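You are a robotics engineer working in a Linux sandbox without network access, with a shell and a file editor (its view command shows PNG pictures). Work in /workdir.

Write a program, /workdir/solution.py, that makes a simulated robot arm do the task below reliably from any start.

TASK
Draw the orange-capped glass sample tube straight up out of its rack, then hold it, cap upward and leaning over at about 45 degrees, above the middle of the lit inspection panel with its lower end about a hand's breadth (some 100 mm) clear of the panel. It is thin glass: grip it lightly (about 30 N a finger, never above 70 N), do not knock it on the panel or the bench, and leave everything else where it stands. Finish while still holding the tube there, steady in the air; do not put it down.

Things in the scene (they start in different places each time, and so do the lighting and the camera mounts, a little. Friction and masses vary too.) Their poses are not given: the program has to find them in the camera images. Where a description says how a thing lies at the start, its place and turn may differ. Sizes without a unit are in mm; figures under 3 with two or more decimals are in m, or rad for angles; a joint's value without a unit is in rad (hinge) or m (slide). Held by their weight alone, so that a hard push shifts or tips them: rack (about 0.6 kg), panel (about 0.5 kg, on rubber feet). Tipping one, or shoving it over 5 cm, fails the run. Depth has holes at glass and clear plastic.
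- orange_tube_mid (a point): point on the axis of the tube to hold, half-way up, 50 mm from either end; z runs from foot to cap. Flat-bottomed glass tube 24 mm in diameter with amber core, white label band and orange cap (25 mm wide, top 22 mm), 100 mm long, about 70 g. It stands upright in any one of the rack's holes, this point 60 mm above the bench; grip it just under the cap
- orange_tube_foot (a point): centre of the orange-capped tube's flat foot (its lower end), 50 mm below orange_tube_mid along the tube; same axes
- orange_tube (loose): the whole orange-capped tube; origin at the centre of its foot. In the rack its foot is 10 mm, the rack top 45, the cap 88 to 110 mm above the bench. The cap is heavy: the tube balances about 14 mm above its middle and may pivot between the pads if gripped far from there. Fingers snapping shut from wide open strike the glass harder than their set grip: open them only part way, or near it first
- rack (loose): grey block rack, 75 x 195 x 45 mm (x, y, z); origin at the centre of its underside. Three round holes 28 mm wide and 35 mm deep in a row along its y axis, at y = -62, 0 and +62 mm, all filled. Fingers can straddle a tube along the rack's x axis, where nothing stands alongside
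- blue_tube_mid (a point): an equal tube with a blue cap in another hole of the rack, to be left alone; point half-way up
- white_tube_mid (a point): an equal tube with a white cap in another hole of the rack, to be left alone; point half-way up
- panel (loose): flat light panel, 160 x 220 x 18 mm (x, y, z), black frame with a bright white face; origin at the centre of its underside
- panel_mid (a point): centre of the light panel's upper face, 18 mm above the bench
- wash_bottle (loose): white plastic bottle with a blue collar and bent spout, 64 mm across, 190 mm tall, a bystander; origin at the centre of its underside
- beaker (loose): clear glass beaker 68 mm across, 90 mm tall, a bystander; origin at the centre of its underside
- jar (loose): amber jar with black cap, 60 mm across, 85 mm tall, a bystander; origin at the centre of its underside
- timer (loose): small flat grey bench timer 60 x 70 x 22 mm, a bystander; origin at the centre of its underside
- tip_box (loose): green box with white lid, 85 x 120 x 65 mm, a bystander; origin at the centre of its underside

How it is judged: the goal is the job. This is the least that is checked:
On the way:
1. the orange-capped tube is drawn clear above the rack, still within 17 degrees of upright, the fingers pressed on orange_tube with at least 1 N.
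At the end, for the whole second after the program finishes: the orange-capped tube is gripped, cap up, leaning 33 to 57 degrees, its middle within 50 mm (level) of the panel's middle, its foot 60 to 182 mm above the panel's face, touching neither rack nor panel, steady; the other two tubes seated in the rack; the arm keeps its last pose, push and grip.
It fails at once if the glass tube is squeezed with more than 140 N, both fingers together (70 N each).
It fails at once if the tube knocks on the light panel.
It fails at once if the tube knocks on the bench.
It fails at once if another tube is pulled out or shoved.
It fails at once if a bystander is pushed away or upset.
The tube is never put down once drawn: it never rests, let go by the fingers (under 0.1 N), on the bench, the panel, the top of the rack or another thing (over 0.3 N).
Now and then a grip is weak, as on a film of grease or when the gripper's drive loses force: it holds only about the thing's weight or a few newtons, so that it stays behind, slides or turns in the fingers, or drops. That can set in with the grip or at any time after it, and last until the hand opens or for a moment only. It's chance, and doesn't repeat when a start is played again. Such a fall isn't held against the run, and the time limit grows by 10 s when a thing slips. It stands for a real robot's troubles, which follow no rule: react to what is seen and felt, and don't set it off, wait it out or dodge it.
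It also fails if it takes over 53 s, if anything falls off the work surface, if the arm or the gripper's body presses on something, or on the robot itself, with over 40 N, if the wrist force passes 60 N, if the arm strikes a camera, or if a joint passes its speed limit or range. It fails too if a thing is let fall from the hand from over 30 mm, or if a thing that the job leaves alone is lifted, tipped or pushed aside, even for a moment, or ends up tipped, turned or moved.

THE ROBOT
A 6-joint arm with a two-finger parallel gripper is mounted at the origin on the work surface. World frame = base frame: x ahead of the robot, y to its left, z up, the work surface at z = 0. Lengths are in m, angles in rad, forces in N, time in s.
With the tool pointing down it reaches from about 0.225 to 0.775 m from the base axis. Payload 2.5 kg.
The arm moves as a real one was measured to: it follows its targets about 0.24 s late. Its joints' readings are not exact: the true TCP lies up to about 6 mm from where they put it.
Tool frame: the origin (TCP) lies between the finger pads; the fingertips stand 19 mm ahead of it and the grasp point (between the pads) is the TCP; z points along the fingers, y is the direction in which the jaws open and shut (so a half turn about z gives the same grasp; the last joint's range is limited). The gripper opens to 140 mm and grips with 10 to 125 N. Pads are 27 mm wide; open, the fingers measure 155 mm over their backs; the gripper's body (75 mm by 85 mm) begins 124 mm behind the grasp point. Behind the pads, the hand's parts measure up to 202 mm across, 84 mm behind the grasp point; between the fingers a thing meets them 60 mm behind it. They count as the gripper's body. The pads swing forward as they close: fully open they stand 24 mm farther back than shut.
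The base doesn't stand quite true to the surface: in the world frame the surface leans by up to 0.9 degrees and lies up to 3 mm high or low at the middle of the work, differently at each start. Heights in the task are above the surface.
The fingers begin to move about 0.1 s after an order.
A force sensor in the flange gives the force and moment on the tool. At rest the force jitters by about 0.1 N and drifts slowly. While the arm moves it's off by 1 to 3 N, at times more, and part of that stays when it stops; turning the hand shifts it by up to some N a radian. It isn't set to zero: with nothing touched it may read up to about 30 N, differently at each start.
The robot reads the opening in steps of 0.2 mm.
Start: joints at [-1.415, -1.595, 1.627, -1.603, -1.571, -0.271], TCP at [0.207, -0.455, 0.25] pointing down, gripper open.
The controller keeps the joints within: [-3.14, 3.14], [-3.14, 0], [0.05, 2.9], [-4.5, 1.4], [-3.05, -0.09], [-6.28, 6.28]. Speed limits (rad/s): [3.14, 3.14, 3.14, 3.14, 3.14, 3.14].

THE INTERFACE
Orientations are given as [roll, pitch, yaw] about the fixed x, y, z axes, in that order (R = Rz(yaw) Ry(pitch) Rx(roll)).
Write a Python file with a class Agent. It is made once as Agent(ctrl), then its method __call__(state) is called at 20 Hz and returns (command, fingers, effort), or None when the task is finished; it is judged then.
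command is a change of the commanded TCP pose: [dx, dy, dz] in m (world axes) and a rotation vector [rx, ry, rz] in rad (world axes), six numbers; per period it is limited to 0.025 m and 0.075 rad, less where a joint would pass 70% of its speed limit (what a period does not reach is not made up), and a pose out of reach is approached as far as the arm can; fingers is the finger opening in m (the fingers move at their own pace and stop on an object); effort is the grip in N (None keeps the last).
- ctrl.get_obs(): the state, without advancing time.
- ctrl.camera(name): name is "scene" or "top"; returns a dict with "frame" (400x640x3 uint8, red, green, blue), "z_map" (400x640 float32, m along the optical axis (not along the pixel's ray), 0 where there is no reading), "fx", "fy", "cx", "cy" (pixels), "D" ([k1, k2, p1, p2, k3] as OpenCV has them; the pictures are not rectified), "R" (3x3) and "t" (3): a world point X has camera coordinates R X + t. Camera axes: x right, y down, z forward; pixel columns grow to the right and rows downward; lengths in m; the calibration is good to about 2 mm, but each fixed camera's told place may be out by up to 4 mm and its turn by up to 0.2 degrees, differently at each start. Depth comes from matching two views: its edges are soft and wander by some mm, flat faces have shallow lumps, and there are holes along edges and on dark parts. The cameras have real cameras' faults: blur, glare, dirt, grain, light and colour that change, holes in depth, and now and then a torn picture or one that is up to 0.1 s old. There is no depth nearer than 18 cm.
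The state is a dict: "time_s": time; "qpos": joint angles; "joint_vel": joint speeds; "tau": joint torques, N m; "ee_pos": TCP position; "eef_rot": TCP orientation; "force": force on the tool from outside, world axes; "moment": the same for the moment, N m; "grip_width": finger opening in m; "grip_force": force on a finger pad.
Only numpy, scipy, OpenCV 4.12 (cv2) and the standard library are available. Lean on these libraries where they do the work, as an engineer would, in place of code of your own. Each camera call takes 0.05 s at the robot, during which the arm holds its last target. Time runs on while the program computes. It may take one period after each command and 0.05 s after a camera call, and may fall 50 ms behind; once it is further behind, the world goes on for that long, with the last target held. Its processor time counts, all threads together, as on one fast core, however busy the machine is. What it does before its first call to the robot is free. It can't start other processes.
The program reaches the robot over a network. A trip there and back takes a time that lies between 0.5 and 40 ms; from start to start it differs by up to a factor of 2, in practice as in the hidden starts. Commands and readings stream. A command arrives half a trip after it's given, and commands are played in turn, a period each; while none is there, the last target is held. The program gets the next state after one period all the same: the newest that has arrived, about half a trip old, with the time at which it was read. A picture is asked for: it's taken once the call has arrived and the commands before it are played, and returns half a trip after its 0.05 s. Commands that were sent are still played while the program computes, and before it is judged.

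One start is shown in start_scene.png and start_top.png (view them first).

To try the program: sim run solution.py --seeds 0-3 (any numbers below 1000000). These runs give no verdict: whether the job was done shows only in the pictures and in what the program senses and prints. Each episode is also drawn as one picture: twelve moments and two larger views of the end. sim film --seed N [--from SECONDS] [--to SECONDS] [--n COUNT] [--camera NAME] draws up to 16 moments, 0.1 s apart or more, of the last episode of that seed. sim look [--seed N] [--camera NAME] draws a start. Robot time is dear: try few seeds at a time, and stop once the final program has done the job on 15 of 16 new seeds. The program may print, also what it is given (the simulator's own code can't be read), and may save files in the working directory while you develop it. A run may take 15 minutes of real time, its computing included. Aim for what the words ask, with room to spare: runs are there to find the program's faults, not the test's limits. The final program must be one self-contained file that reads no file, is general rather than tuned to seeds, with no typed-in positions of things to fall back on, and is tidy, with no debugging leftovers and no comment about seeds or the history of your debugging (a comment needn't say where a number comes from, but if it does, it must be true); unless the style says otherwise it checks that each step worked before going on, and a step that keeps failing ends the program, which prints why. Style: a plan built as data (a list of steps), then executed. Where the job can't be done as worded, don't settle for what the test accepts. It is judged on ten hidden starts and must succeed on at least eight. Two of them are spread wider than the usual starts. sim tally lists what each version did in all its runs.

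View /workdir/start_scene.png

View /workdir/start_top.png

```bash
cd /workdir; ls -la; sim --help; sim run --help; sim look --help; sim film --help; nproc; python3 -c "import matplotlib"
```

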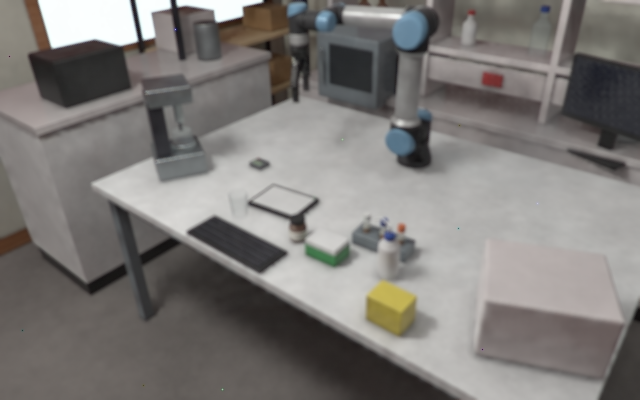

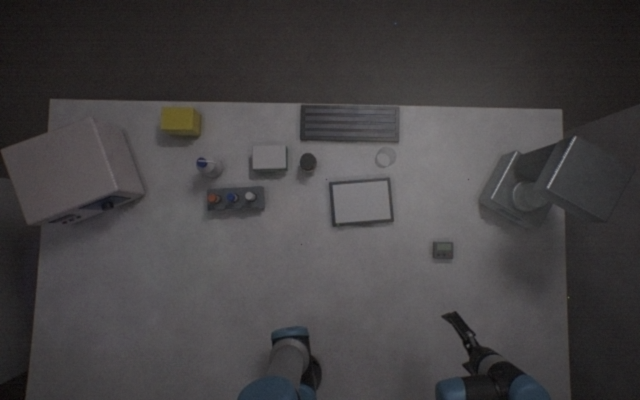

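```text
total 492
drwxr-xr-x  3 agent agent   4096 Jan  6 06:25 .
drwxr-xr-x 23 root  root    4096 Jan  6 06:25 ..
drwxr-xr-x  2 agent agent   4096 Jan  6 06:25 pics
-rw-r--r--  1 agent agent 229434 Jan  1  1970 start_scene.png
-rw-r--r--  1 agent agent 257713 Jan  1  1970 start_top.png
usage: sim [-h] {run,look,film,tally} ...

positional arguments:
  {run,look,film,tally}

options:
  -h, --help            show this help message and exit
usage: sim run [-h] [--seeds SEEDS] [--film] program

positional arguments:
  program

options:
  -h, --help     show this help message and exit
  --seeds SEEDS
  --film
usage: sim look [-h] [--seed SEED] [--camera CAMERA]

options:
  -h, --help       show this help message and exit
  --seed SEED
  --camera CAMERA
usage: sim film [-h] [--seed SEED] [--from START] [--to STOP] [--n N]
                [--camera CAMERA]

options:
  -h, --help       show this help message and exit
  --seed SEED
  --from START
  --to STOP
  --n N
  --camera CAMERA
4
Traceback (most recent call last):
  File "<string>", line 1, in <module>
    import matplotlib
ModuleNotFoundError: No module named 'matplotlib'
```

```bash
cd /workdir; mkdir -p data; cat > probe.py <<'E'
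import numpy as np, pickle, time, os
class Agent:
    def __init__(s, ctrl):
        s.c=ctrl
    def __call__(s, st):
        d={'state':st,'top':[],'scene':[]}
        for i in range(6):
            for n in('top','scene'): d[n].append(s.c.camera(n))
        k=len(os.listdir('/workdir/data'))
        pickle.dump(d,open('/workdir/data/p%d.pkl'%k,'wb'))
        print(k,st)
        for n in('top','scene'): print({a:b for a,b in d[n][0].items() if a not in('frame','z_map')})
        return None
E
sim run probe.py --seeds 0-5; ls data pics
```

```text
seed 0: ran (1.98 s)
  peaks (forces smoothed over 0.04 s; joint_speed as a share of its limit): {'wrist_N': 0.03, 'joint_speed': 0.0}
  printed:
    2 {'time_s': 0.0, 'qpos': array([-1.415304, -1.5945  ,  1.6272  , -1.6035  , -1.5708  , -0.271308]), 'joint_vel': array([ 0.00081507, -0.00017882, -0.00114672, -0.00051041, -0.00100048,
           -0.00025564]), 'tau': array([-1.46962955e-01, -2.24059987e+01, -2.37141057e+01, -2.64309212e+00,
            5.29843213e-03,  1.52402198e-03]), 'ee_pos': array([ 0.20698423, -0.45515485,  0.25019886]), 'eef_rot': array([ 3.14158813e+00, -2.55445470e-06, -1.14399600e+00]), 'force': array([ 2.94527907,  4.81158119, -8.00522422]), 'moment': array([ 0.15140646, -0.02358981,  0.04209248]), 'grip_force': 0.0, 'grip_width': 0.140008}
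    {'fx': 363.35555555555555, 'fy': 363.35555555555555, 'cx': 319.5, 'cy': 199.5, 'D': array([-0.05,  0.06,  0.  ,  0.  ,  0.  ]), 'R': array([[-0.00593587, -0.99996301, -0.00622427],
           [-0.99802647,  0.00631326, -0.06247651],
           [ 0.0625135 ,  0.00584114, -0.99802703]]), 't': array([-0.05123475,  0.61985761,  1.24600954])}
    {'fx': 513.8888888888889, 'fy': 513.8888888888889, 'cx': 319.5, 'cy': 199.5, 'D': array([0., 0., 0., 0., 0.]), 'R': array([[-0.66074457,  0.75048687,  0.01364063],
           [ 0.39210947,  0.3606035 , -0.84629503],
           [-0.64005217, -0.55383623, -0.53253981]]), 't': array([ 0.42494485, -0.17169368,  2.20550649])}
seed 1: ran (1.98 s)
  peaks (forces smoothed over 0.04 s; joint_speed as a share of its limit): {'wrist_N': 0.04, 'joint_speed': 0.0}
  printed:
    3 {'time_s': 0.0, 'qpos': array([-1.415304, -1.5945  ,  1.6272  , -1.6035  , -1.5708  , -0.271296]), 'joint_vel': array([ 3.10360067e-04,  5.71170768e-04, -6.03428900e-05, -1.60250222e-03,
            1.83836463e-03,  1.02442613e-03]), 'tau': array([ 2.76995849e-01, -2.27208050e+01, -2.36904740e+01, -2.62817132e+00,
            3.49143034e-02,  3.58227281e-03]), 'ee_pos': array([ 0.20698423, -0.45515485,  0.25019886]), 'eef_rot': array([ 3.14158813e+00, -2.55450898e-06, -1.14400800e+00]), 'force': array([ 0.48189892, -5.19252096, -2.08059232]), 'moment': array([ 0.01237497,  0.00525173, -0.00061182]), 'grip_force': 0.0, 'grip_width': 0.140008}
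    {'fx': 363.35555555555555, 'fy': 363.35555555555555, 'cx': 319.5, 'cy': 199.5, 'D': array([-0.05,  0.06,  0.  ,  0.  ,  0.  ]), 'R': array([[-2.02314802e-02, -9.99795323e-01, -1.38093572e-05],
           [-9.98023300e-01,  2.01964442e-02, -5.95113156e-02],
           [ 5.94994139e-02, -1.19021995e-03, -9.98227631e-01]]), 't': array([-0.02985528,  0.61854598,  1.26828391])}
    {'fx': 513.8888888888889, 'fy': 513.8888888888889, 'cx': 319.5, 'cy': 199.5, 'D': array([0., 0., 0., 0., 0.]), 'R': array([[-0.64942041,  0.7602961 ,  0.01424653],
           [ 0.38156259,  0.3420097 , -0.85874289],
           [-0.65777133, -0.55224922, -0.51220863]]), 't': array([ 0.41436222, -0.17711365,  2.18426475])}
seed 2: ran (2.02 s)
  peaks (forces smoothed over 0.04 s; joint_speed as a share of its limit): {'wrist_N': 0.03, 'joint_speed': 0.0}
  printed:
    1 {'time_s': 0.0, 'qpos': array([-1.415292, -1.5945  ,  1.6272  , -1.6035  , -1.5708  , -0.271296]), 'joint_vel': array([-5.57634080e-04, -5.58006677e-04,  7.05417326e-05,  1.29178157e-03,
            1.30976981e-04, -1.21869307e-03]), 'tau': array([-2.47378988e-01, -2.23450536e+01, -2.37175300e+01, -2.64608989e+00,
           -7.04512375e-04, -2.82482037e-03]), 'ee_pos': array([ 0.20698969, -0.45515236,  0.25019886]), 'eef_rot': array([ 3.14158813e+00, -2.55450898e-06, -1.14399600e+00]), 'force': array([-0.22780346, -1.48084486, -7.0310069 ]), 'moment': array([ 0.04541717, -0.1036815 ,  0.02110888]), 'grip_force': 0.0, 'grip_width': 0.140008}
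    {'fx': 363.35555555555555, 'fy': 363.35555555555555, 'cx': 319.5, 'cy': 199.5, 'D': array([-0.05,  0.06,  0.  ,  0.  ,  0.  ]), 'R': array([[ 0.01488519, -0.99978736,  0.01427112],
           [-0.99745018, -0.01584367, -0.06958535],
           [ 0.06979666, -0.01319894, -0.99747392]]), 't': array([-0.06408669,  0.62012528,  1.26355949])}
    {'fx': 513.8888888888889, 'fy': 513.8888888888889, 'cx': 319.5, 'cy': 199.5, 'D': array([0., 0., 0., 0., 0.]), 'R': array([[-0.6535507 ,  0.75670876, -0.01622771],
           [ 0.40997488,  0.33589989, -0.84799284],
           [-0.63623273, -0.56085927, -0.52975919]]), 't': array([ 0.44586264, -0.19390299,  2.20968008])}
seed 3: ran (1.97 s)
  peaks (forces smoothed over 0.04 s; joint_speed as a share of its limit): {'wrist_N': 0.03, 'joint_speed': 0.0}
  printed:
    0 {'time_s': 0.0, 'qpos': array([-1.415304, -1.5945  ,  1.6272  , -1.6035  , -1.5708  , -0.271296]), 'joint_vel': array([-0.0005153 ,  0.00087431,  0.00040172,  0.00056044,  0.00061011,
           -0.00117922]), 'tau': array([-3.77014961e-01, -2.26858212e+01, -2.36954647e+01, -2.62646068e+00,
           -2.04363370e-02, -4.93688296e-04]), 'ee_pos': array([ 0.20698423, -0.45515485,  0.25019886]), 'eef_rot': array([ 3.14158813e+00, -2.55450898e-06, -1.14400800e+00]), 'force': array([2.4551828 , 0.3952194 , 1.02051642]), 'moment': array([-0.00726123, -0.03259716,  0.02346045]), 'grip_force': 0.0, 'grip_width': 0.140008}
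    {'fx': 363.35555555555555, 'fy': 363.35555555555555, 'cx': 319.5, 'cy': 199.5, 'D': array([-0.05,  0.06,  0.  ,  0.  ,  0.  ]), 'R': array([[ 0.02351362, -0.99963367, -0.01340272],
           [-0.99824831, -0.02274878, -0.05461504],
           [ 0.05429013,  0.01466344, -0.99841753]]), 't': array([-0.04149609,  0.59776541,  1.27293258])}
    {'fx': 513.8888888888889, 'fy': 513.8888888888889, 'cx': 319.5, 'cy': 199.5, 'D': array([0., 0., 0., 0., 0.]), 'R': array([[-0.65575055,  0.75486621, -0.01296973],
           [ 0.4121313 ,  0.3435183 , -0.84388564],
           [-0.63256542, -0.55872371, -0.5363663 ]]), 't': array([ 0.44666447, -0.19400969,  2.19752906])}
seed 4: ran (1.97 s)
  peaks (forces smoothed over 0.04 s; joint_speed as a share of its limit): {'wrist_N': 0.03, 'joint_speed': 0.0}
  printed:
    4 {'time_s': 0.0, 'qpos': array([-1.415304, -1.5945  ,  1.6272  , -1.6035  , -1.5708  , -0.271296]), 'joint_vel': array([-0.00016064,  0.0002954 , -0.00032944, -0.0005668 , -0.00060387,
            0.0001462 ]), 'tau': array([ 2.38077811e-01, -2.28287089e+01, -2.36884402e+01, -2.62282157e+00,
            2.13812470e-02, -2.11320353e-03]), 'ee_pos': array([ 0.20698423, -0.45515485,  0.25019886]), 'eef_rot': array([ 3.14158813e+00, -2.55450898e-06, -1.14400800e+00]), 'force': array([-6.56980152, -0.91798997, -1.775447  ]), 'moment': array([-0.03808126,  0.1808352 ,  0.05595207]), 'grip_force': 0.0, 'grip_width': 0.140008}
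    {'fx': 363.35555555555555, 'fy': 363.35555555555555, 'cx': 319.5, 'cy': 199.5, 'D': array([-0.05,  0.06,  0.  ,  0.  ,  0.  ]), 'R': array([[ 0.01326892, -0.99984818, -0.01129385],
           [-0.99768247, -0.01248466, -0.06688659],
           [ 0.06673544,  0.01215519, -0.99769666]]), 't': array([-0.04357912,  0.62298894,  1.27174371])}
    {'fx': 513.8888888888889, 'fy': 513.8888888888889, 'cx': 319.5, 'cy': 199.5, 'D': array([0., 0., 0., 0., 0.]), 'R': array([[-0.64754424,  0.76201962, -0.00354279],
           [ 0.38891457,  0.32648416, -0.86148335],
           [-0.65531055, -0.55922642, -0.50777347]]), 't': array([ 0.40469706, -0.16493545,  2.22541621])}
seed 5: ran (1.98 s)
  peaks (forces smoothed over 0.04 s; joint_speed as a share of its limit): {'wrist_N': 0.02, 'joint_speed': 0.0}
  printed:
    5 {'time_s': 0.0, 'qpos': array([-1.415304, -1.5945  ,  1.6272  , -1.6035  , -1.5708  , -0.271308]), 'joint_vel': array([ 1.48746442e-04,  1.38502565e-03, -9.38879479e-04, -1.26338470e-03,
           -1.77544910e-04, -7.74544904e-05]), 'tau': array([-2.37895872e-01, -2.22300152e+01, -2.37297709e+01, -2.64834097e+00,
           -3.94960684e-04,  1.70288032e-03]), 'ee_pos': array([ 0.20698423, -0.45515485,  0.25019886]), 'eef_rot': array([ 3.14158813e+00, -2.55445470e-06, -1.14399600e+00]), 'force': array([ 0.74776907, -5.53084144, -1.20918734]), 'moment': array([-0.38657893, -0.02209204, -0.14474847]), 'grip_force': 0.0, 'grip_width': 0.140008}
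    {'fx': 363.35555555555555, 'fy': 363.35555555555555, 'cx': 319.5, 'cy': 199.5, 'D': array([-0.05,  0.06,  0.  ,  0.  ,  0.  ]), 'R': array([[-0.01486061, -0.99988294,  0.00364362],
           [-0.99824521,  0.01462717, -0.05738078],
           [ 0.05732076, -0.00448994, -0.99834572]]), 't': array([-0.04283668,  0.6082537 ,  1.25962528])}
    {'fx': 513.8888888888889, 'fy': 513.8888888888889, 'cx': 319.5, 'cy': 199.5, 'D': array([0., 0., 0., 0., 0.]), 'R': array([[-0.67234458,  0.73961173,  0.03045084],
           [ 0.37278546,  0.37384676, -0.84927592],
           [-0.63951839, -0.55965443, -0.52707035]]), 't': array([ 0.45589307, -0.15330545,  2.19143016])}
6 run
data:
p0.pkl
p1.pkl
p2.pkl
p3.pkl
p4.pkl
p5.pkl

pics:
```

```bash
cd /workdir; cat > v.py <<'E'
import numpy as np,pickle,cv2
def world(c,z=None):
    z=c['z_map'] if z is None else z
    K=np.array([[c['fx'],0,c['cx']],[0,c['fy'],c['cy']],[0,0,1]])
    u,v=np.meshgrid(np.arange(640.),np.arange(400.))
    n=cv2.undistortPoints(np.stack([u,v],-1).reshape(-1,1,2),K,c['D']).reshape(400,640,2)
    P=np.dstack([n*z[...,None],z])
    return (P-c['t'])@c['R']
if __name__=='__main__':
  rows=[];rs=[]
  for k in range(6):
    d=pickle.load(open(f'data/p{k}.pkl','rb'))
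    c=d['top'][0]
    W=world(c)
    h=cv2.applyColorMap(np.clip((W[...,2]+.02)/.15*255,0,255).astype('u1'),cv2.COLORMAP_TURBO);h[c['z_map']==0]=0
    f=c['frame'][...,::-1]
    rows.append(np.hstack([cv2.resize(x[100:300,150:490],None,fx=2.5,fy=2.5,interpolation=cv2.INTER_NEAREST) for x in(cv2.convertScaleAbs(f,alpha=1.5),h)]))
    c=d['scene'][0]
    W=world(c)
    h=cv2.applyColorMap(np.clip((W[...,2]+.02)/.15*255,0,255).astype('u1'),cv2.COLORMAP_TURBO);h[c['z_map']==0]=0
    f=c['frame'][...,::-1]
    rs.append(np.hstack([cv2.resize(x[130:330,150:490],None,fx=2.5,fy=2.5,interpolation=cv2.INTER_NEAREST) for x in(f,h)]))
  cv2.imwrite('a.png',np.vstack(rows[:3]));cv2.imwrite('b.png',np.vstack(rows[3:]));cv2.imwrite('c.png',np.vstack(rs[:3]))
E
python3 v.py
```

View /workdir/a.png

View /workdir/b.png

View /workdir/c.png

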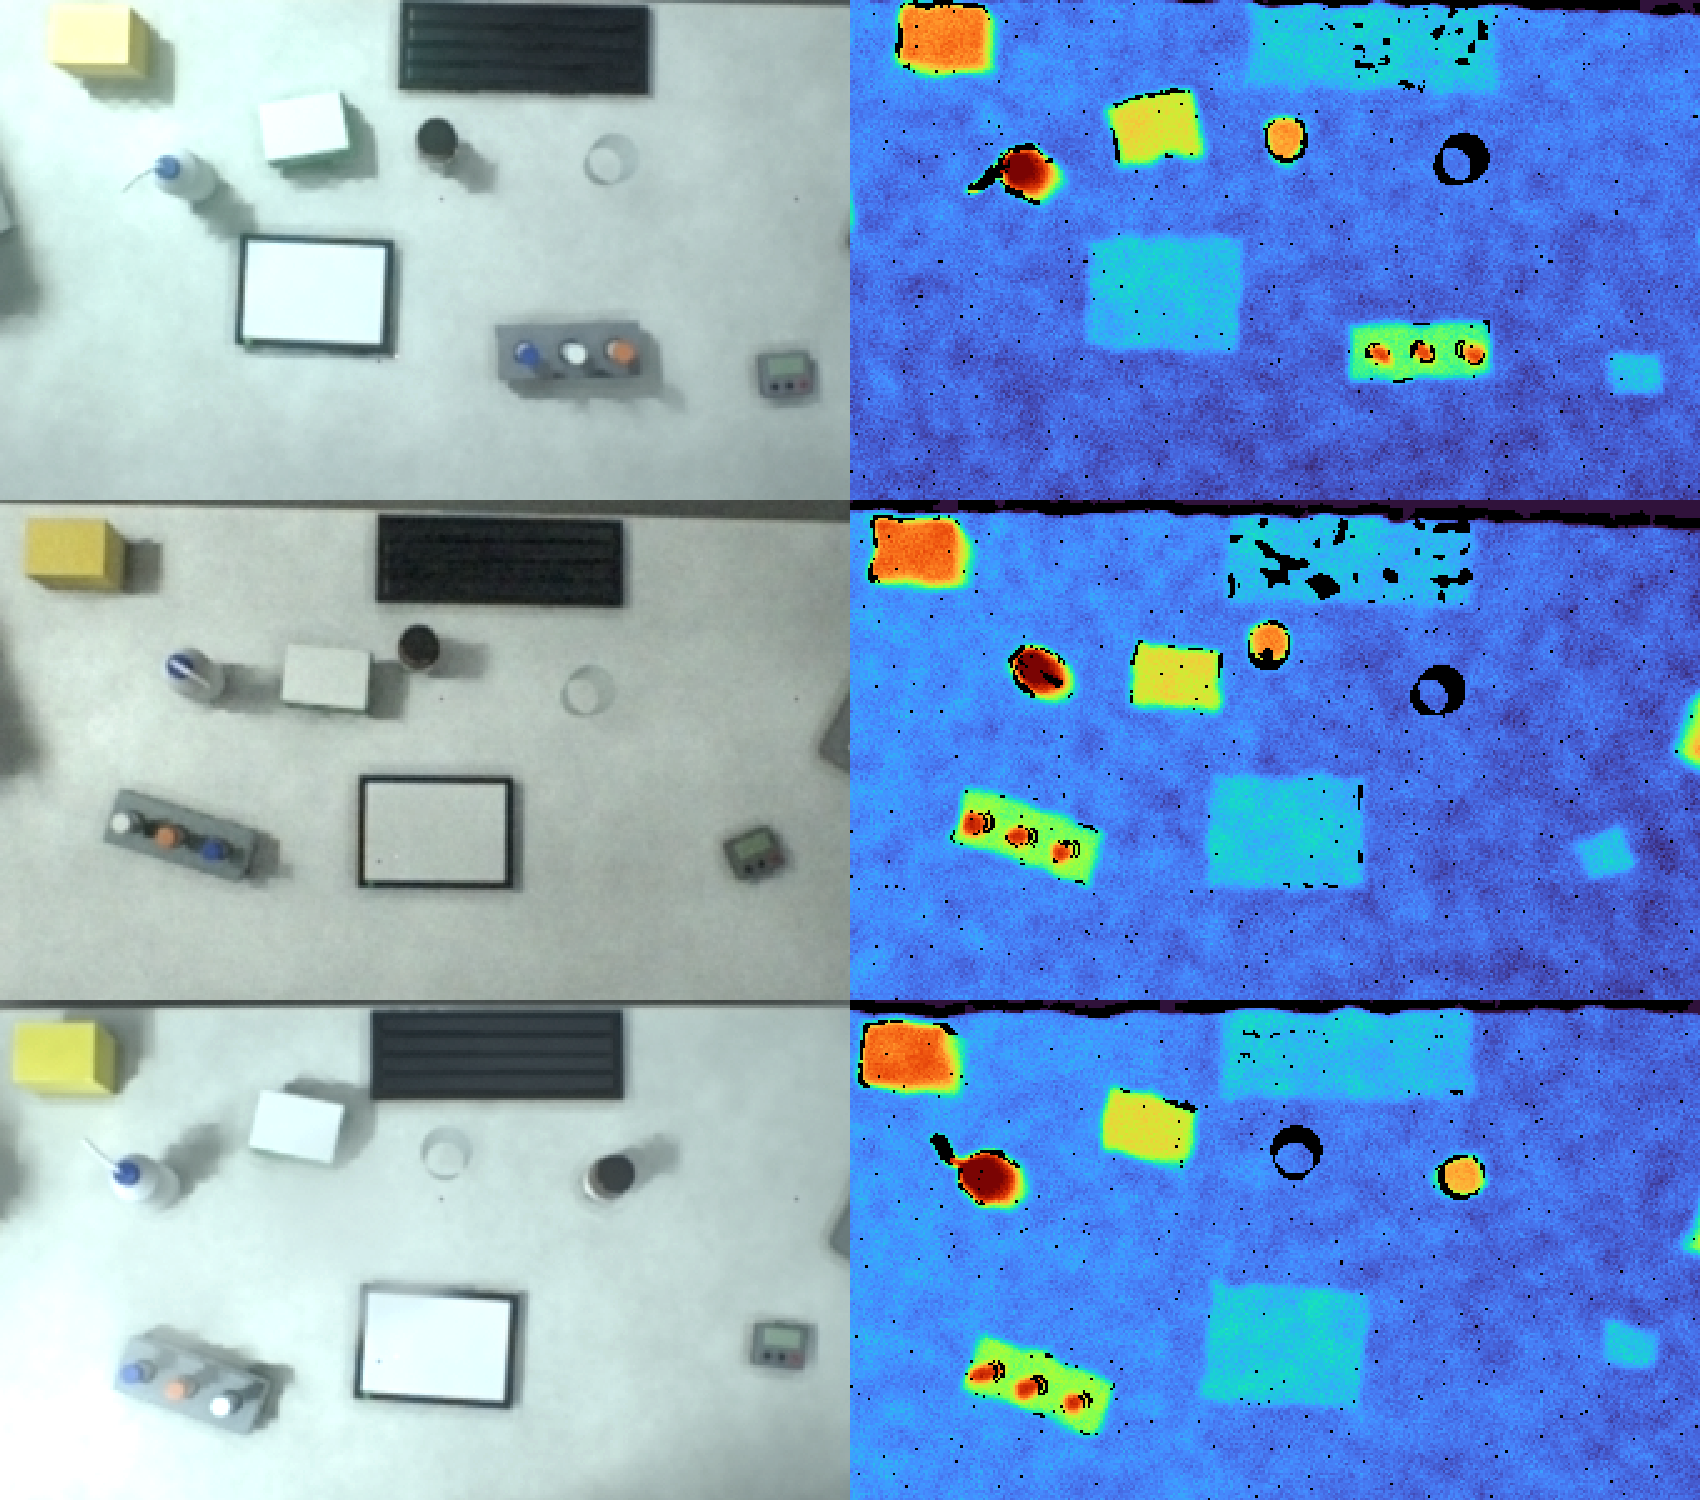

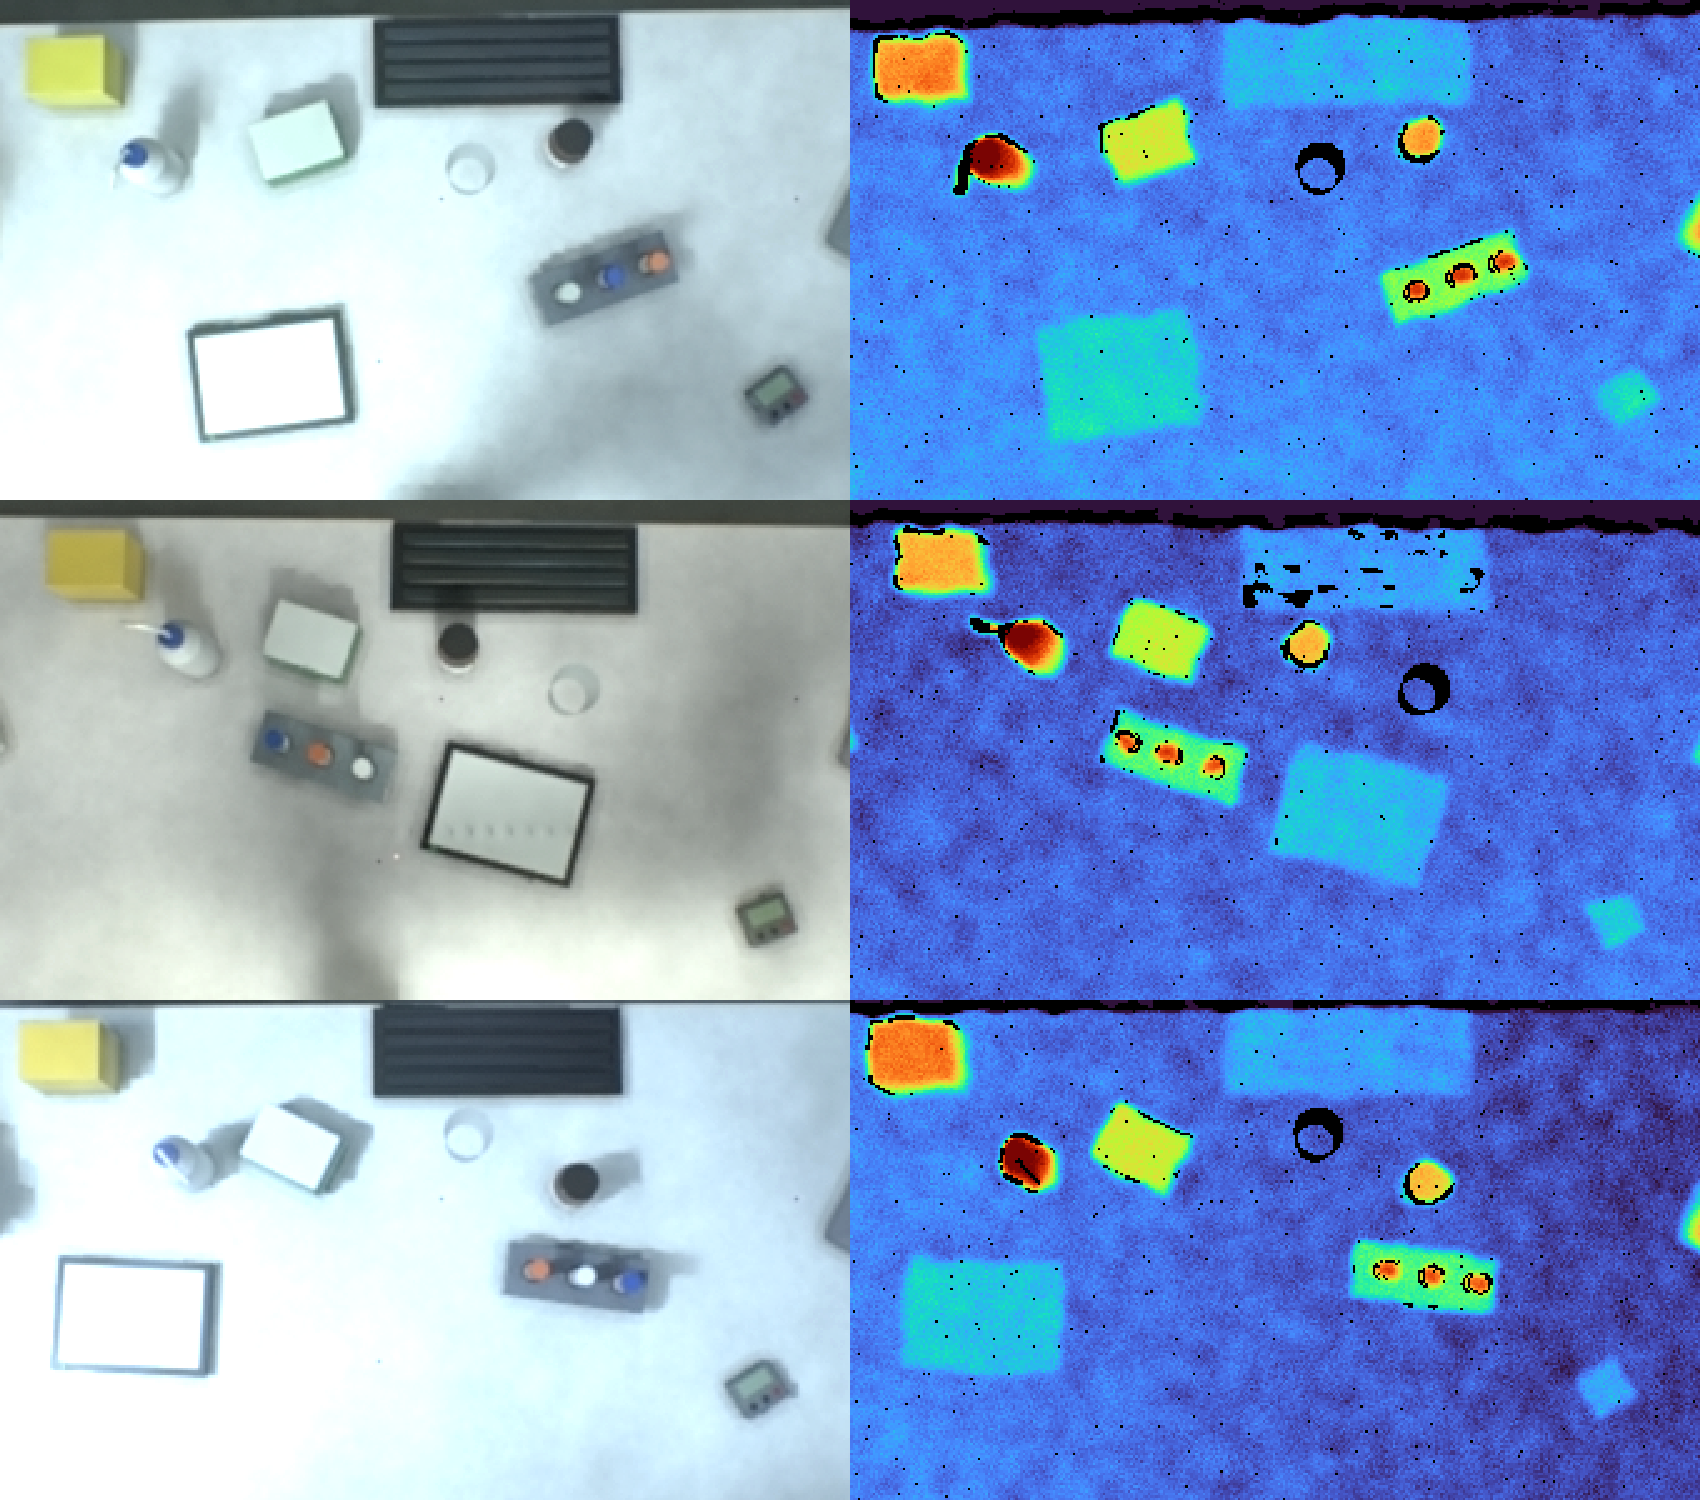

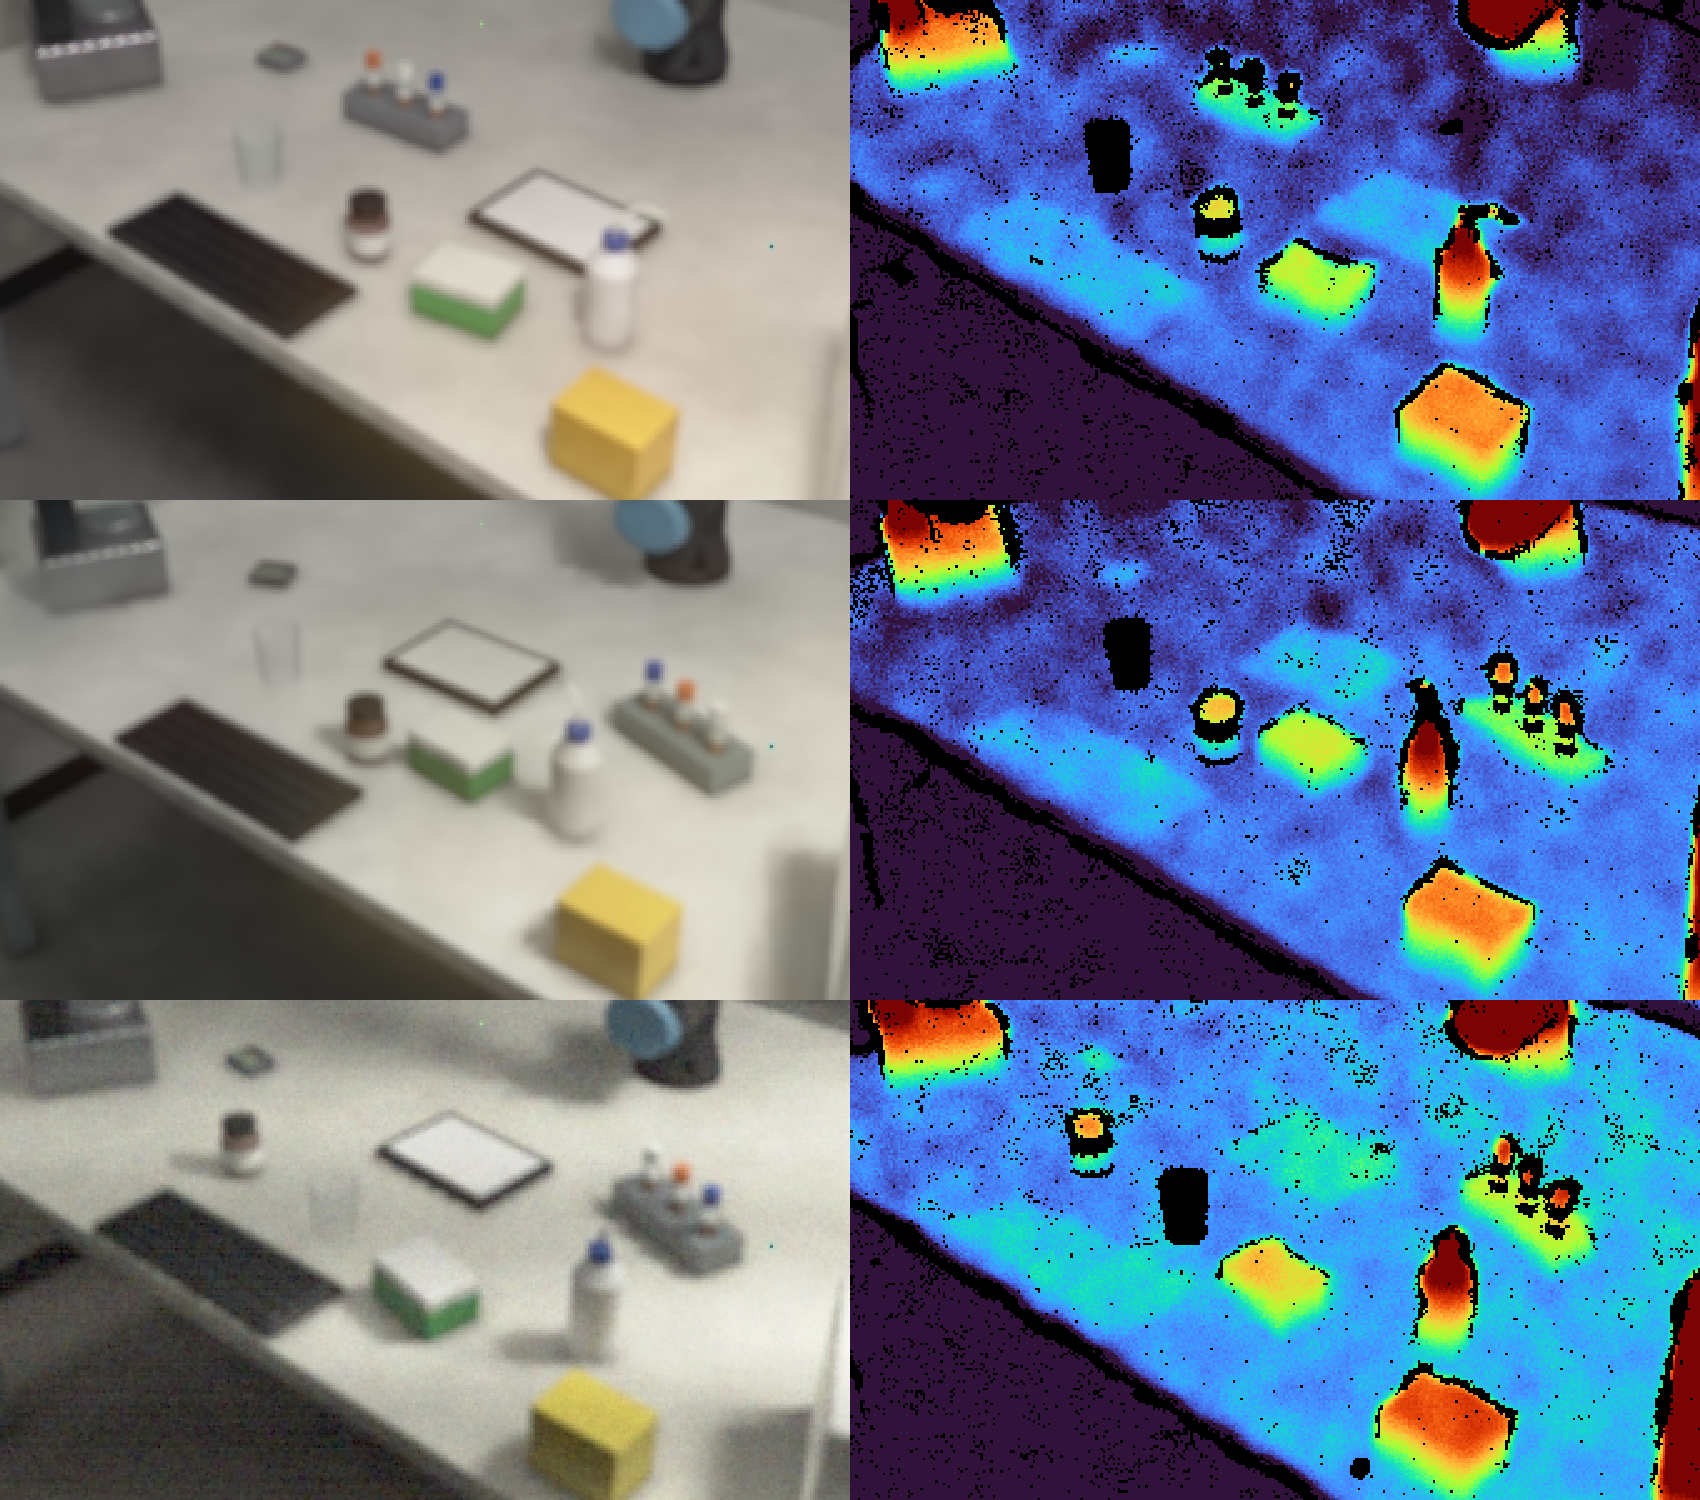

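```bash
cd /workdir; cat > v2.py <<'E'
from v import *
from scipy import ndimage as ni
rows=[]
for k in range(6):
    d=pickle.load(open(f'data/p{k}.pkl','rb'));r=[]
    for n in('top','scene'):
        F=np.array([c['frame'] for c in d[n]]).astype('f4');f=np.median(F,0)
        c=d[n][0];Z=np.array([c['z_map'] for c in d[n]]);ok=(Z>0).all(0)
        s=(f[...,0]-f[...,1])/(f.sum(-1)+30); s=cv2.GaussianBlur(s,(0,0),1);s[:140]=0;s[280:]=0;s[:,:170]=0;s[:,470:]=0
        v,u=np.unravel_index(s.argmax(),s.shape)
        print(k,n,(u,v),f[v,u],'bench',np.median(f[200:300,250:400],(0,1)),'znoise',np.median(Z.std(0)[ok]),'mean',F.mean((1,2,3)).round(0),'cam',(-c['R'].T@c['t']).round(2))
        r.append(cv2.resize(f[v-20:v+20,u-25:u+25,::-1].astype('u1'),None,fx=8,fy=8,interpolation=cv2.INTER_NEAREST))
    rows.append(np.hstack(r))
cv2.imwrite('a.png',np.hstack([np.vstack(rows[:3]),np.vstack(rows[3:])]))
E
python3 v2.py
```

View /workdir/a.png

```text
0 top (np.int64(399), np.int64(241)) [119.5  84.   61.5] bench [124.5 138.  137. ] znoise 0.003026148 mean [94. 94. 94. 94. 94. 94.] cam [ 0.53 -0.05  1.3 ]
0 scene (np.int64(299), np.int64(153)) [165.5 100.5  71. ] bench [187.5 179.5 167.5] znoise 0.0065115755 mean [121. 121. 121. 121. 121. 121.] cam [1.76 0.96 1.02]
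1 top (np.int64(216), np.int64(234)) [119.   86.5  62. ] bench [116.  124.5 119.5] znoise 0.0029706992 mean [81. 81. 81. 81. 81. 81.] cam [ 0.53 -0.04  1.3 ]
1 scene (np.int64(424), np.int64(206)) [178.  113.5  70.5] bench [186. 183. 170.] znoise 0.006594955 mean [124. 124. 125. 124. 124. 125.] cam [1.78 0.97 1.01]
2 top (np.int64(220), np.int64(256)) [158.5 135.  121. ] bench [140. 156. 154.] znoise 0.0029217396 mean [101. 101. 101. 101. 101. 101.] cam [ 0.54 -0.06  1.28]
2 scene (np.int64(422), np.int64(199)) [180. 113.  75.] bench [187.  185.5 170.5] znoise 0.0063516553 mean [122. 122. 123. 122. 123. 123.] cam [1.76 0.96 1.02]
3 top (np.int64(413), np.int64(204)) [129.  96.  79.] bench [155. 175. 179.] znoise 0.0030160057 mean [106. 106. 106. 106. 106. 106.] cam [ 0.54 -0.04  1.3 ]
3 scene (np.int64(256), np.int64(159)) [129.   81.5  61.5] bench [179.  179.5 172.5] znoise 0.0062521016 mean [113. 113. 113. 113. 113. 113.] cam [1.77 0.95 0.96]
4 top (np.int64(277), np.int64(201)) [104.   67.5  49. ] bench [121.  126.  121.5] znoise 0.0030692108 mean [90. 90. 91. 91. 91. 91.] cam [ 0.54 -0.05  1.31]
4 scene (np.int64(346), np.int64(205)) [135.   85.5  69.5] bench [163. 156. 153.] znoise 0.0065390705 mean [123. 123. 124. 124. 124. 124.] cam [1.78 0.99 0.99]
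5 top (np.int64(365), np.int64(207)) [137.  98.  84.] bench [157. 180. 194.] znoise 0.0030013733 mean [116. 116. 116. 116. 116. 116.] cam [ 0.53 -0.05  1.29]
5 scene (np.int64(297), np.int64(173)) [160.   91.   64.5] bench [191.5 186.  175. ] znoise 0.006416208 mean [109. 109. 109. 109. 109. 109.] cam [1.77 0.95 1.01]
```

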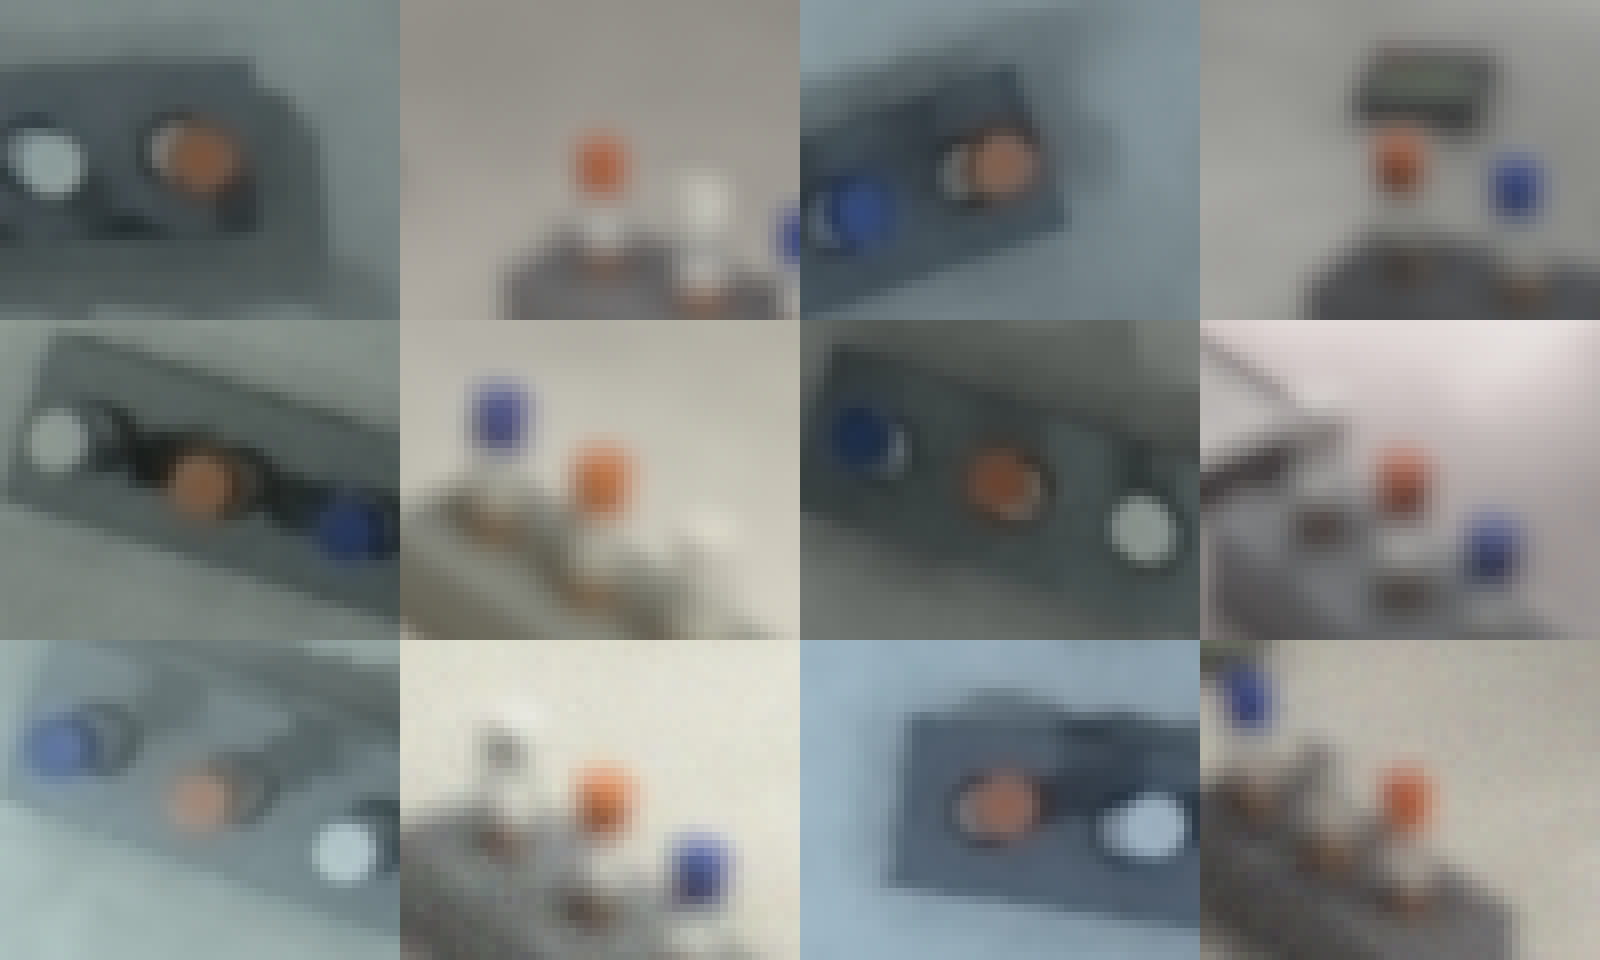

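```bash
cd /workdir; cat > percep.py <<'E'
import cv2
import numpy as np
from scipy import ndimage
from scipy.spatial.transform import Rotation

UP = np.array([0.0, 0.0, 1.0])
RACK_SIZE, RACK_TOP, HOLE_PITCH = (0.075, 0.195), 0.045, 0.062
PANEL_FACE_SIZE, PANEL_TOP = (0.145, 0.205), 0.018
CAP_SEEN_AT = 0.105


class StepFailed(Exception):
    pass


class View:
    """Several pictures of one camera merged by their median, with the camera's geometry."""

    def __init__(self, shots):
        cam = shots[0]
        self.K = np.array([[cam["fx"], 0, cam["cx"]], [0, cam["fy"], cam["cy"]], [0, 0, 1.0]])
        self.D, self.R, self.t = (np.asarray(cam[k], float) for k in ("D", "R", "t"))
        self.origin = -self.R.T @ self.t
        self.rgb = np.median([s["frame"] for s in shots], axis=0).astype(np.float32)
        depths = np.sort([s["z_map"] for s in shots], axis=0)
        readings = (depths > 0).sum(axis=0)
        middle = len(shots) - 1 - readings // 2
        self.depth = np.take_along_axis(depths, middle[None], axis=0)[0]
        self.valid = 2 * readings > len(shots)

    def rays(self, pixels):
        """World directions through (column, row) pixels, scaled to unit depth."""
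        pixels = np.asarray(pixels, float)
        flat = cv2.undistortPoints(pixels.reshape(-1, 1, 2), self.K, self.D).reshape(-1, 2)
        return (np.c_[flat, np.ones(len(flat))] @ self.R).reshape(*pixels.shape[:-1], 3)

    def project(self, points):
        points = np.asarray(points, float)
        pixels = cv2.projectPoints(points.reshape(-1, 3), cv2.Rodrigues(self.R)[0], self.t, self.K, self.D)[0]
        return pixels.reshape(*points.shape[:-1], 2)

    def cloud(self):
        rows, cols = np.indices(self.depth.shape)
        return self.origin + self.rays(np.dstack([cols, rows])) * self.depth[..., None]


class Bench:
    """The work surface as a plane, fitted to the top camera's depth."""

    def __init__(self, points):
        basis = np.c_[points[:, :2], np.ones(len(points))]
        self.plane = np.array([0.0, 0.0, np.median(points[:, 2])])
        for band in (0.02, 0.012, 0.008, 0.006, 0.006):
            near = np.abs(self.height(points)) < band
            self.plane = np.linalg.lstsq(basis[near], points[near, 2], rcond=None)[0]

    def height(self, points):
        return points[..., 2] - points[..., :2] @ self.plane[:2] - self.plane[2]

    def above(self, xy, height):
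        return np.array([xy[0], xy[1], np.dot(xy[:2], self.plane[:2]) + self.plane[2] + height])

    def hit(self, view, pixels, height):
        """Where the rays through the pixels pass the given height."""
        rays = view.rays(pixels)
        drop = self.height(view.origin + rays) - self.height(view.origin)
        return view.origin + rays * ((height - self.height(view.origin)) / drop)[..., None]


def find_slab(view, bench, mask, height, size):
    """Centre and long direction of the patch in the mask that best fits a rectangle of this size."""
    labels, _ = ndimage.label(ndimage.binary_opening(mask, iterations=2))
    best, best_error = None, 0.045
    for index, box in enumerate(ndimage.find_objects(labels), 1):
        rows, cols = np.nonzero(labels[box] == index)
        if len(rows) < 300:
            continue
        xy = bench.hit(view, np.c_[cols + box[1].start, rows + box[0].start], height)[:, :2]
        centre, sides, angle = cv2.minAreaRect(xy.astype(np.float32))
        error = np.abs(np.sort(sides) - size).sum()
        print('   slab',np.round(centre,3),np.round(np.sort(sides),3),round(error,3))
        if error < best_error:
            angle = np.radians(angle + (90 if sides[1] > sides[0] else 0))
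            best, best_error = (bench.above(centre, height), np.array([np.cos(angle), np.sin(angle), 0])), error
    return best
E
cat > t1.py <<'E'
from percep import *
import pickle,time,glob
for f in sorted(glob.glob('data/p*.pkl')):
    d=pickle.load(open(f,'rb'));t=time.time()
    v=View(d['top'][:5]);P=v.cloud()
    r=np.hypot(P[...,0],P[...,1]);area=v.valid&(r>.2)&(r<.8)&(P[...,0]>.1)&(abs(P[...,2])<.04)
    b=Bench(P[area][::7]);h=b.height(P)
    idx=ndimage.distance_transform_edt(~v.valid,return_distances=False,return_indices=True);h=h[tuple(idx)]
    h=cv2.medianBlur(h.astype('f4'),3)
    white=np.median(v.rgb[area],0);rgb=v.rgb/white
    print(f,b.plane.round(4))
    rack=find_slab(v,b,(h>.03)&(h<.13),RACK_TOP,RACK_SIZE)
    pan=find_slab(v,b,(h>.009)&(h<.03)&(rgb.mean(-1)>.6),PANEL_TOP,PANEL_FACE_SIZE)
    o=cv2.GaussianBlur(rgb[...,0]-rgb[...,1],(0,0),1)
    for k in(-1,0,1):
        p=b.above(rack[0]+k*.062*rack[1],.105);u,w=v.project(p).round().astype(int)
        print(k,p.round(3),o[w-3:w+4,u-3:u+4].max().round(2),h[w-1:w+2,u-1:u+2].max())
    print(rack,pan,time.time()-t)
E
python3 t1.py
```

```text
data/p0.pkl [ 0.0157  0.002  -0.0092]
   slab [0.886 0.447] [0.1   0.136] 0.084
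   slab [0.649 0.682] [0.224 0.397] 0.351
   slab [0.763 0.142] [0.097 0.125] 0.092
   slab [ 0.66  -0.776] [0.222 0.234] 0.186
   slab [0.698 0.319] [0.072 0.083] 0.115
   slab [ 0.462 -0.232] [0.076 0.19 ] 0.006
   slab [0.535 0.129] [0.144 0.204] 0.003
-1 [ 0.463 -0.294  0.103] 0.34 0.10535108
0 [ 0.462 -0.232  0.103] 0.01 0.10654039
1 [ 0.46  -0.17   0.103] -0.03 0.10710253
(array([ 0.4617328 , -0.23161328,  0.04261143]), array([-0.02265373,  0.99974337,  0.        ])) (array([0.53503001, 0.12873924, 0.01749363]), array([0.00295224, 0.99999564, 0.        ])) 0.216294527053833
data/p1.pkl [ 0.005   0.0102 -0.0011]
   slab [0.888 0.448] [0.1   0.137] 0.083
   slab [0.658 0.682] [0.232 0.394] 0.356
   slab [ 0.668 -0.772] [0.231 0.245] 0.207
   slab [0.72  0.084] [0.088 0.126] 0.082
   slab [0.497 0.284] [0.076 0.196] 0.002
   slab [ 0.505 -0.071] [0.137 0.195] 0.018
-1 [0.479 0.225 0.109] -0.05 0.10757417
0 [0.497 0.284 0.109] 0.31 0.10820838
1 [0.514 0.344 0.11 ] 0.01 0.109607555
(array([0.49650407, 0.28423938, 0.04930042]), array([0.286564 , 0.9580611, 0.       ])) (array([ 0.50489783, -0.07068503,  0.01871844]), array([-0.01539092,  0.99988155,  0.        ])) 0.18723392486572266
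data/p2.pkl [-0.0004  0.0099  0.0043]
   slab [0.89 0.45] [0.099 0.138] 0.081
   slab [0.654 0.685] [0.233 0.398] 0.36
   slab [0.789 0.117] [0.09  0.126] 0.084
   slab [ 0.663 -0.771] [0.226 0.24 ] 0.196
   slab [0.708 0.324] [0.075 0.075] 0.12
   slab [0.438 0.266] [0.078 0.196] 0.004
   slab [ 0.493 -0.067] [0.155 0.206] 0.011
-1 [0.417 0.208 0.111] 0.01 0.10522214
0 [0.438 0.266 0.112] 0.24 0.1060646
1 [0.459 0.325 0.112] -0.04 0.10478831
(array([0.43806693, 0.26640168, 0.05178607]), array([0.34163247, 0.93983363, 0.        ])) (array([ 0.49290138, -0.06650648,  0.02146521]), array([0.06365974, 0.99797166, 0.        ])) 0.15819931030273438
data/p3.pkl [-0.0137  0.0034  0.0124]
   slab [0.882 0.454] [0.101 0.132] 0.089
   slab [0.642 0.693] [0.234 0.4  ] 0.364
   slab [0.771 0.131] [0.092 0.125] 0.087
   slab [ 0.658 -0.764] [0.234 0.238] 0.203
   slab [0.747 0.345] [0.072 0.102] 0.097
   slab [ 0.571 -0.29 ] [0.077 0.198] 0.005
   slab [0.442 0.18 ] [0.145 0.2  ] 0.005
-1 [ 0.59  -0.349  0.108] 0.26 0.10548811
0 [ 0.571 -0.29   0.109] -0.04 0.10608256
1 [ 0.552 -0.231  0.109] 0.0 0.10434626
(array([ 0.57122976, -0.28992134,  0.04857575]), array([-0.30778401,  0.95145625,  0.        ])) (array([0.44170213, 0.17964448, 0.02493058]), array([-0.11558623,  0.99329745,  0.        ])) 0.15914344787597656
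data/p4.pkl [-0.0096 -0.0034  0.0029]
   slab [0.886 0.448] [0.1   0.138] 0.081
   slab [0.644 0.69 ] [0.238 0.404] 0.372
   slab [0.776 0.129] [0.091 0.126] 0.085
   slab [ 0.654 -0.775] [0.231 0.237] 0.198
   slab [0.611 0.105] [0.077 0.193] 0.005
   slab [ 0.534 -0.155] [0.138 0.198] 0.013
-1 [0.593 0.045 0.102] -0.02 0.10339072
0 [0.611 0.105 0.102] 0.27 0.10944196
1 [0.629 0.164 0.101] -0.05 0.10495866
(array([0.61136883, 0.10476027, 0.04167642]), array([0.29177786, 0.95648611, 0.        ])) (array([ 0.53439152, -0.15460062,  0.01628867]), array([0.24656859, 0.96912534, 0.        ])) 0.1374208927154541
data/p5.pkl [-0.0003  0.0135 -0.002 ]
   slab [0.885 0.444] [0.107 0.136] 0.091
   slab [0.649 0.685] [0.234 0.401] 0.365
   slab [0.748 0.133] [0.093 0.124] 0.089
   slab [ 0.659 -0.774] [0.233 0.236] 0.199
   slab [ 0.567 -0.258] [0.076 0.198] 0.004
   slab [0.517 0.364] [0.161 0.214] 0.025
-1 [ 0.557 -0.319  0.099] -0.02 0.1083668
0 [ 0.567 -0.258  0.099] 0.02 0.10777941
1 [ 0.576 -0.196  0.1  ] 0.3 0.107396245
(array([ 0.56660837, -0.25765404,  0.03937352]), array([0.15475054, 0.98795358, 0.        ])) (array([0.51719713, 0.3638131 , 0.02079088]), array([0.01379341, 0.99990487, 0.        ])) 0.1553652286529541
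```

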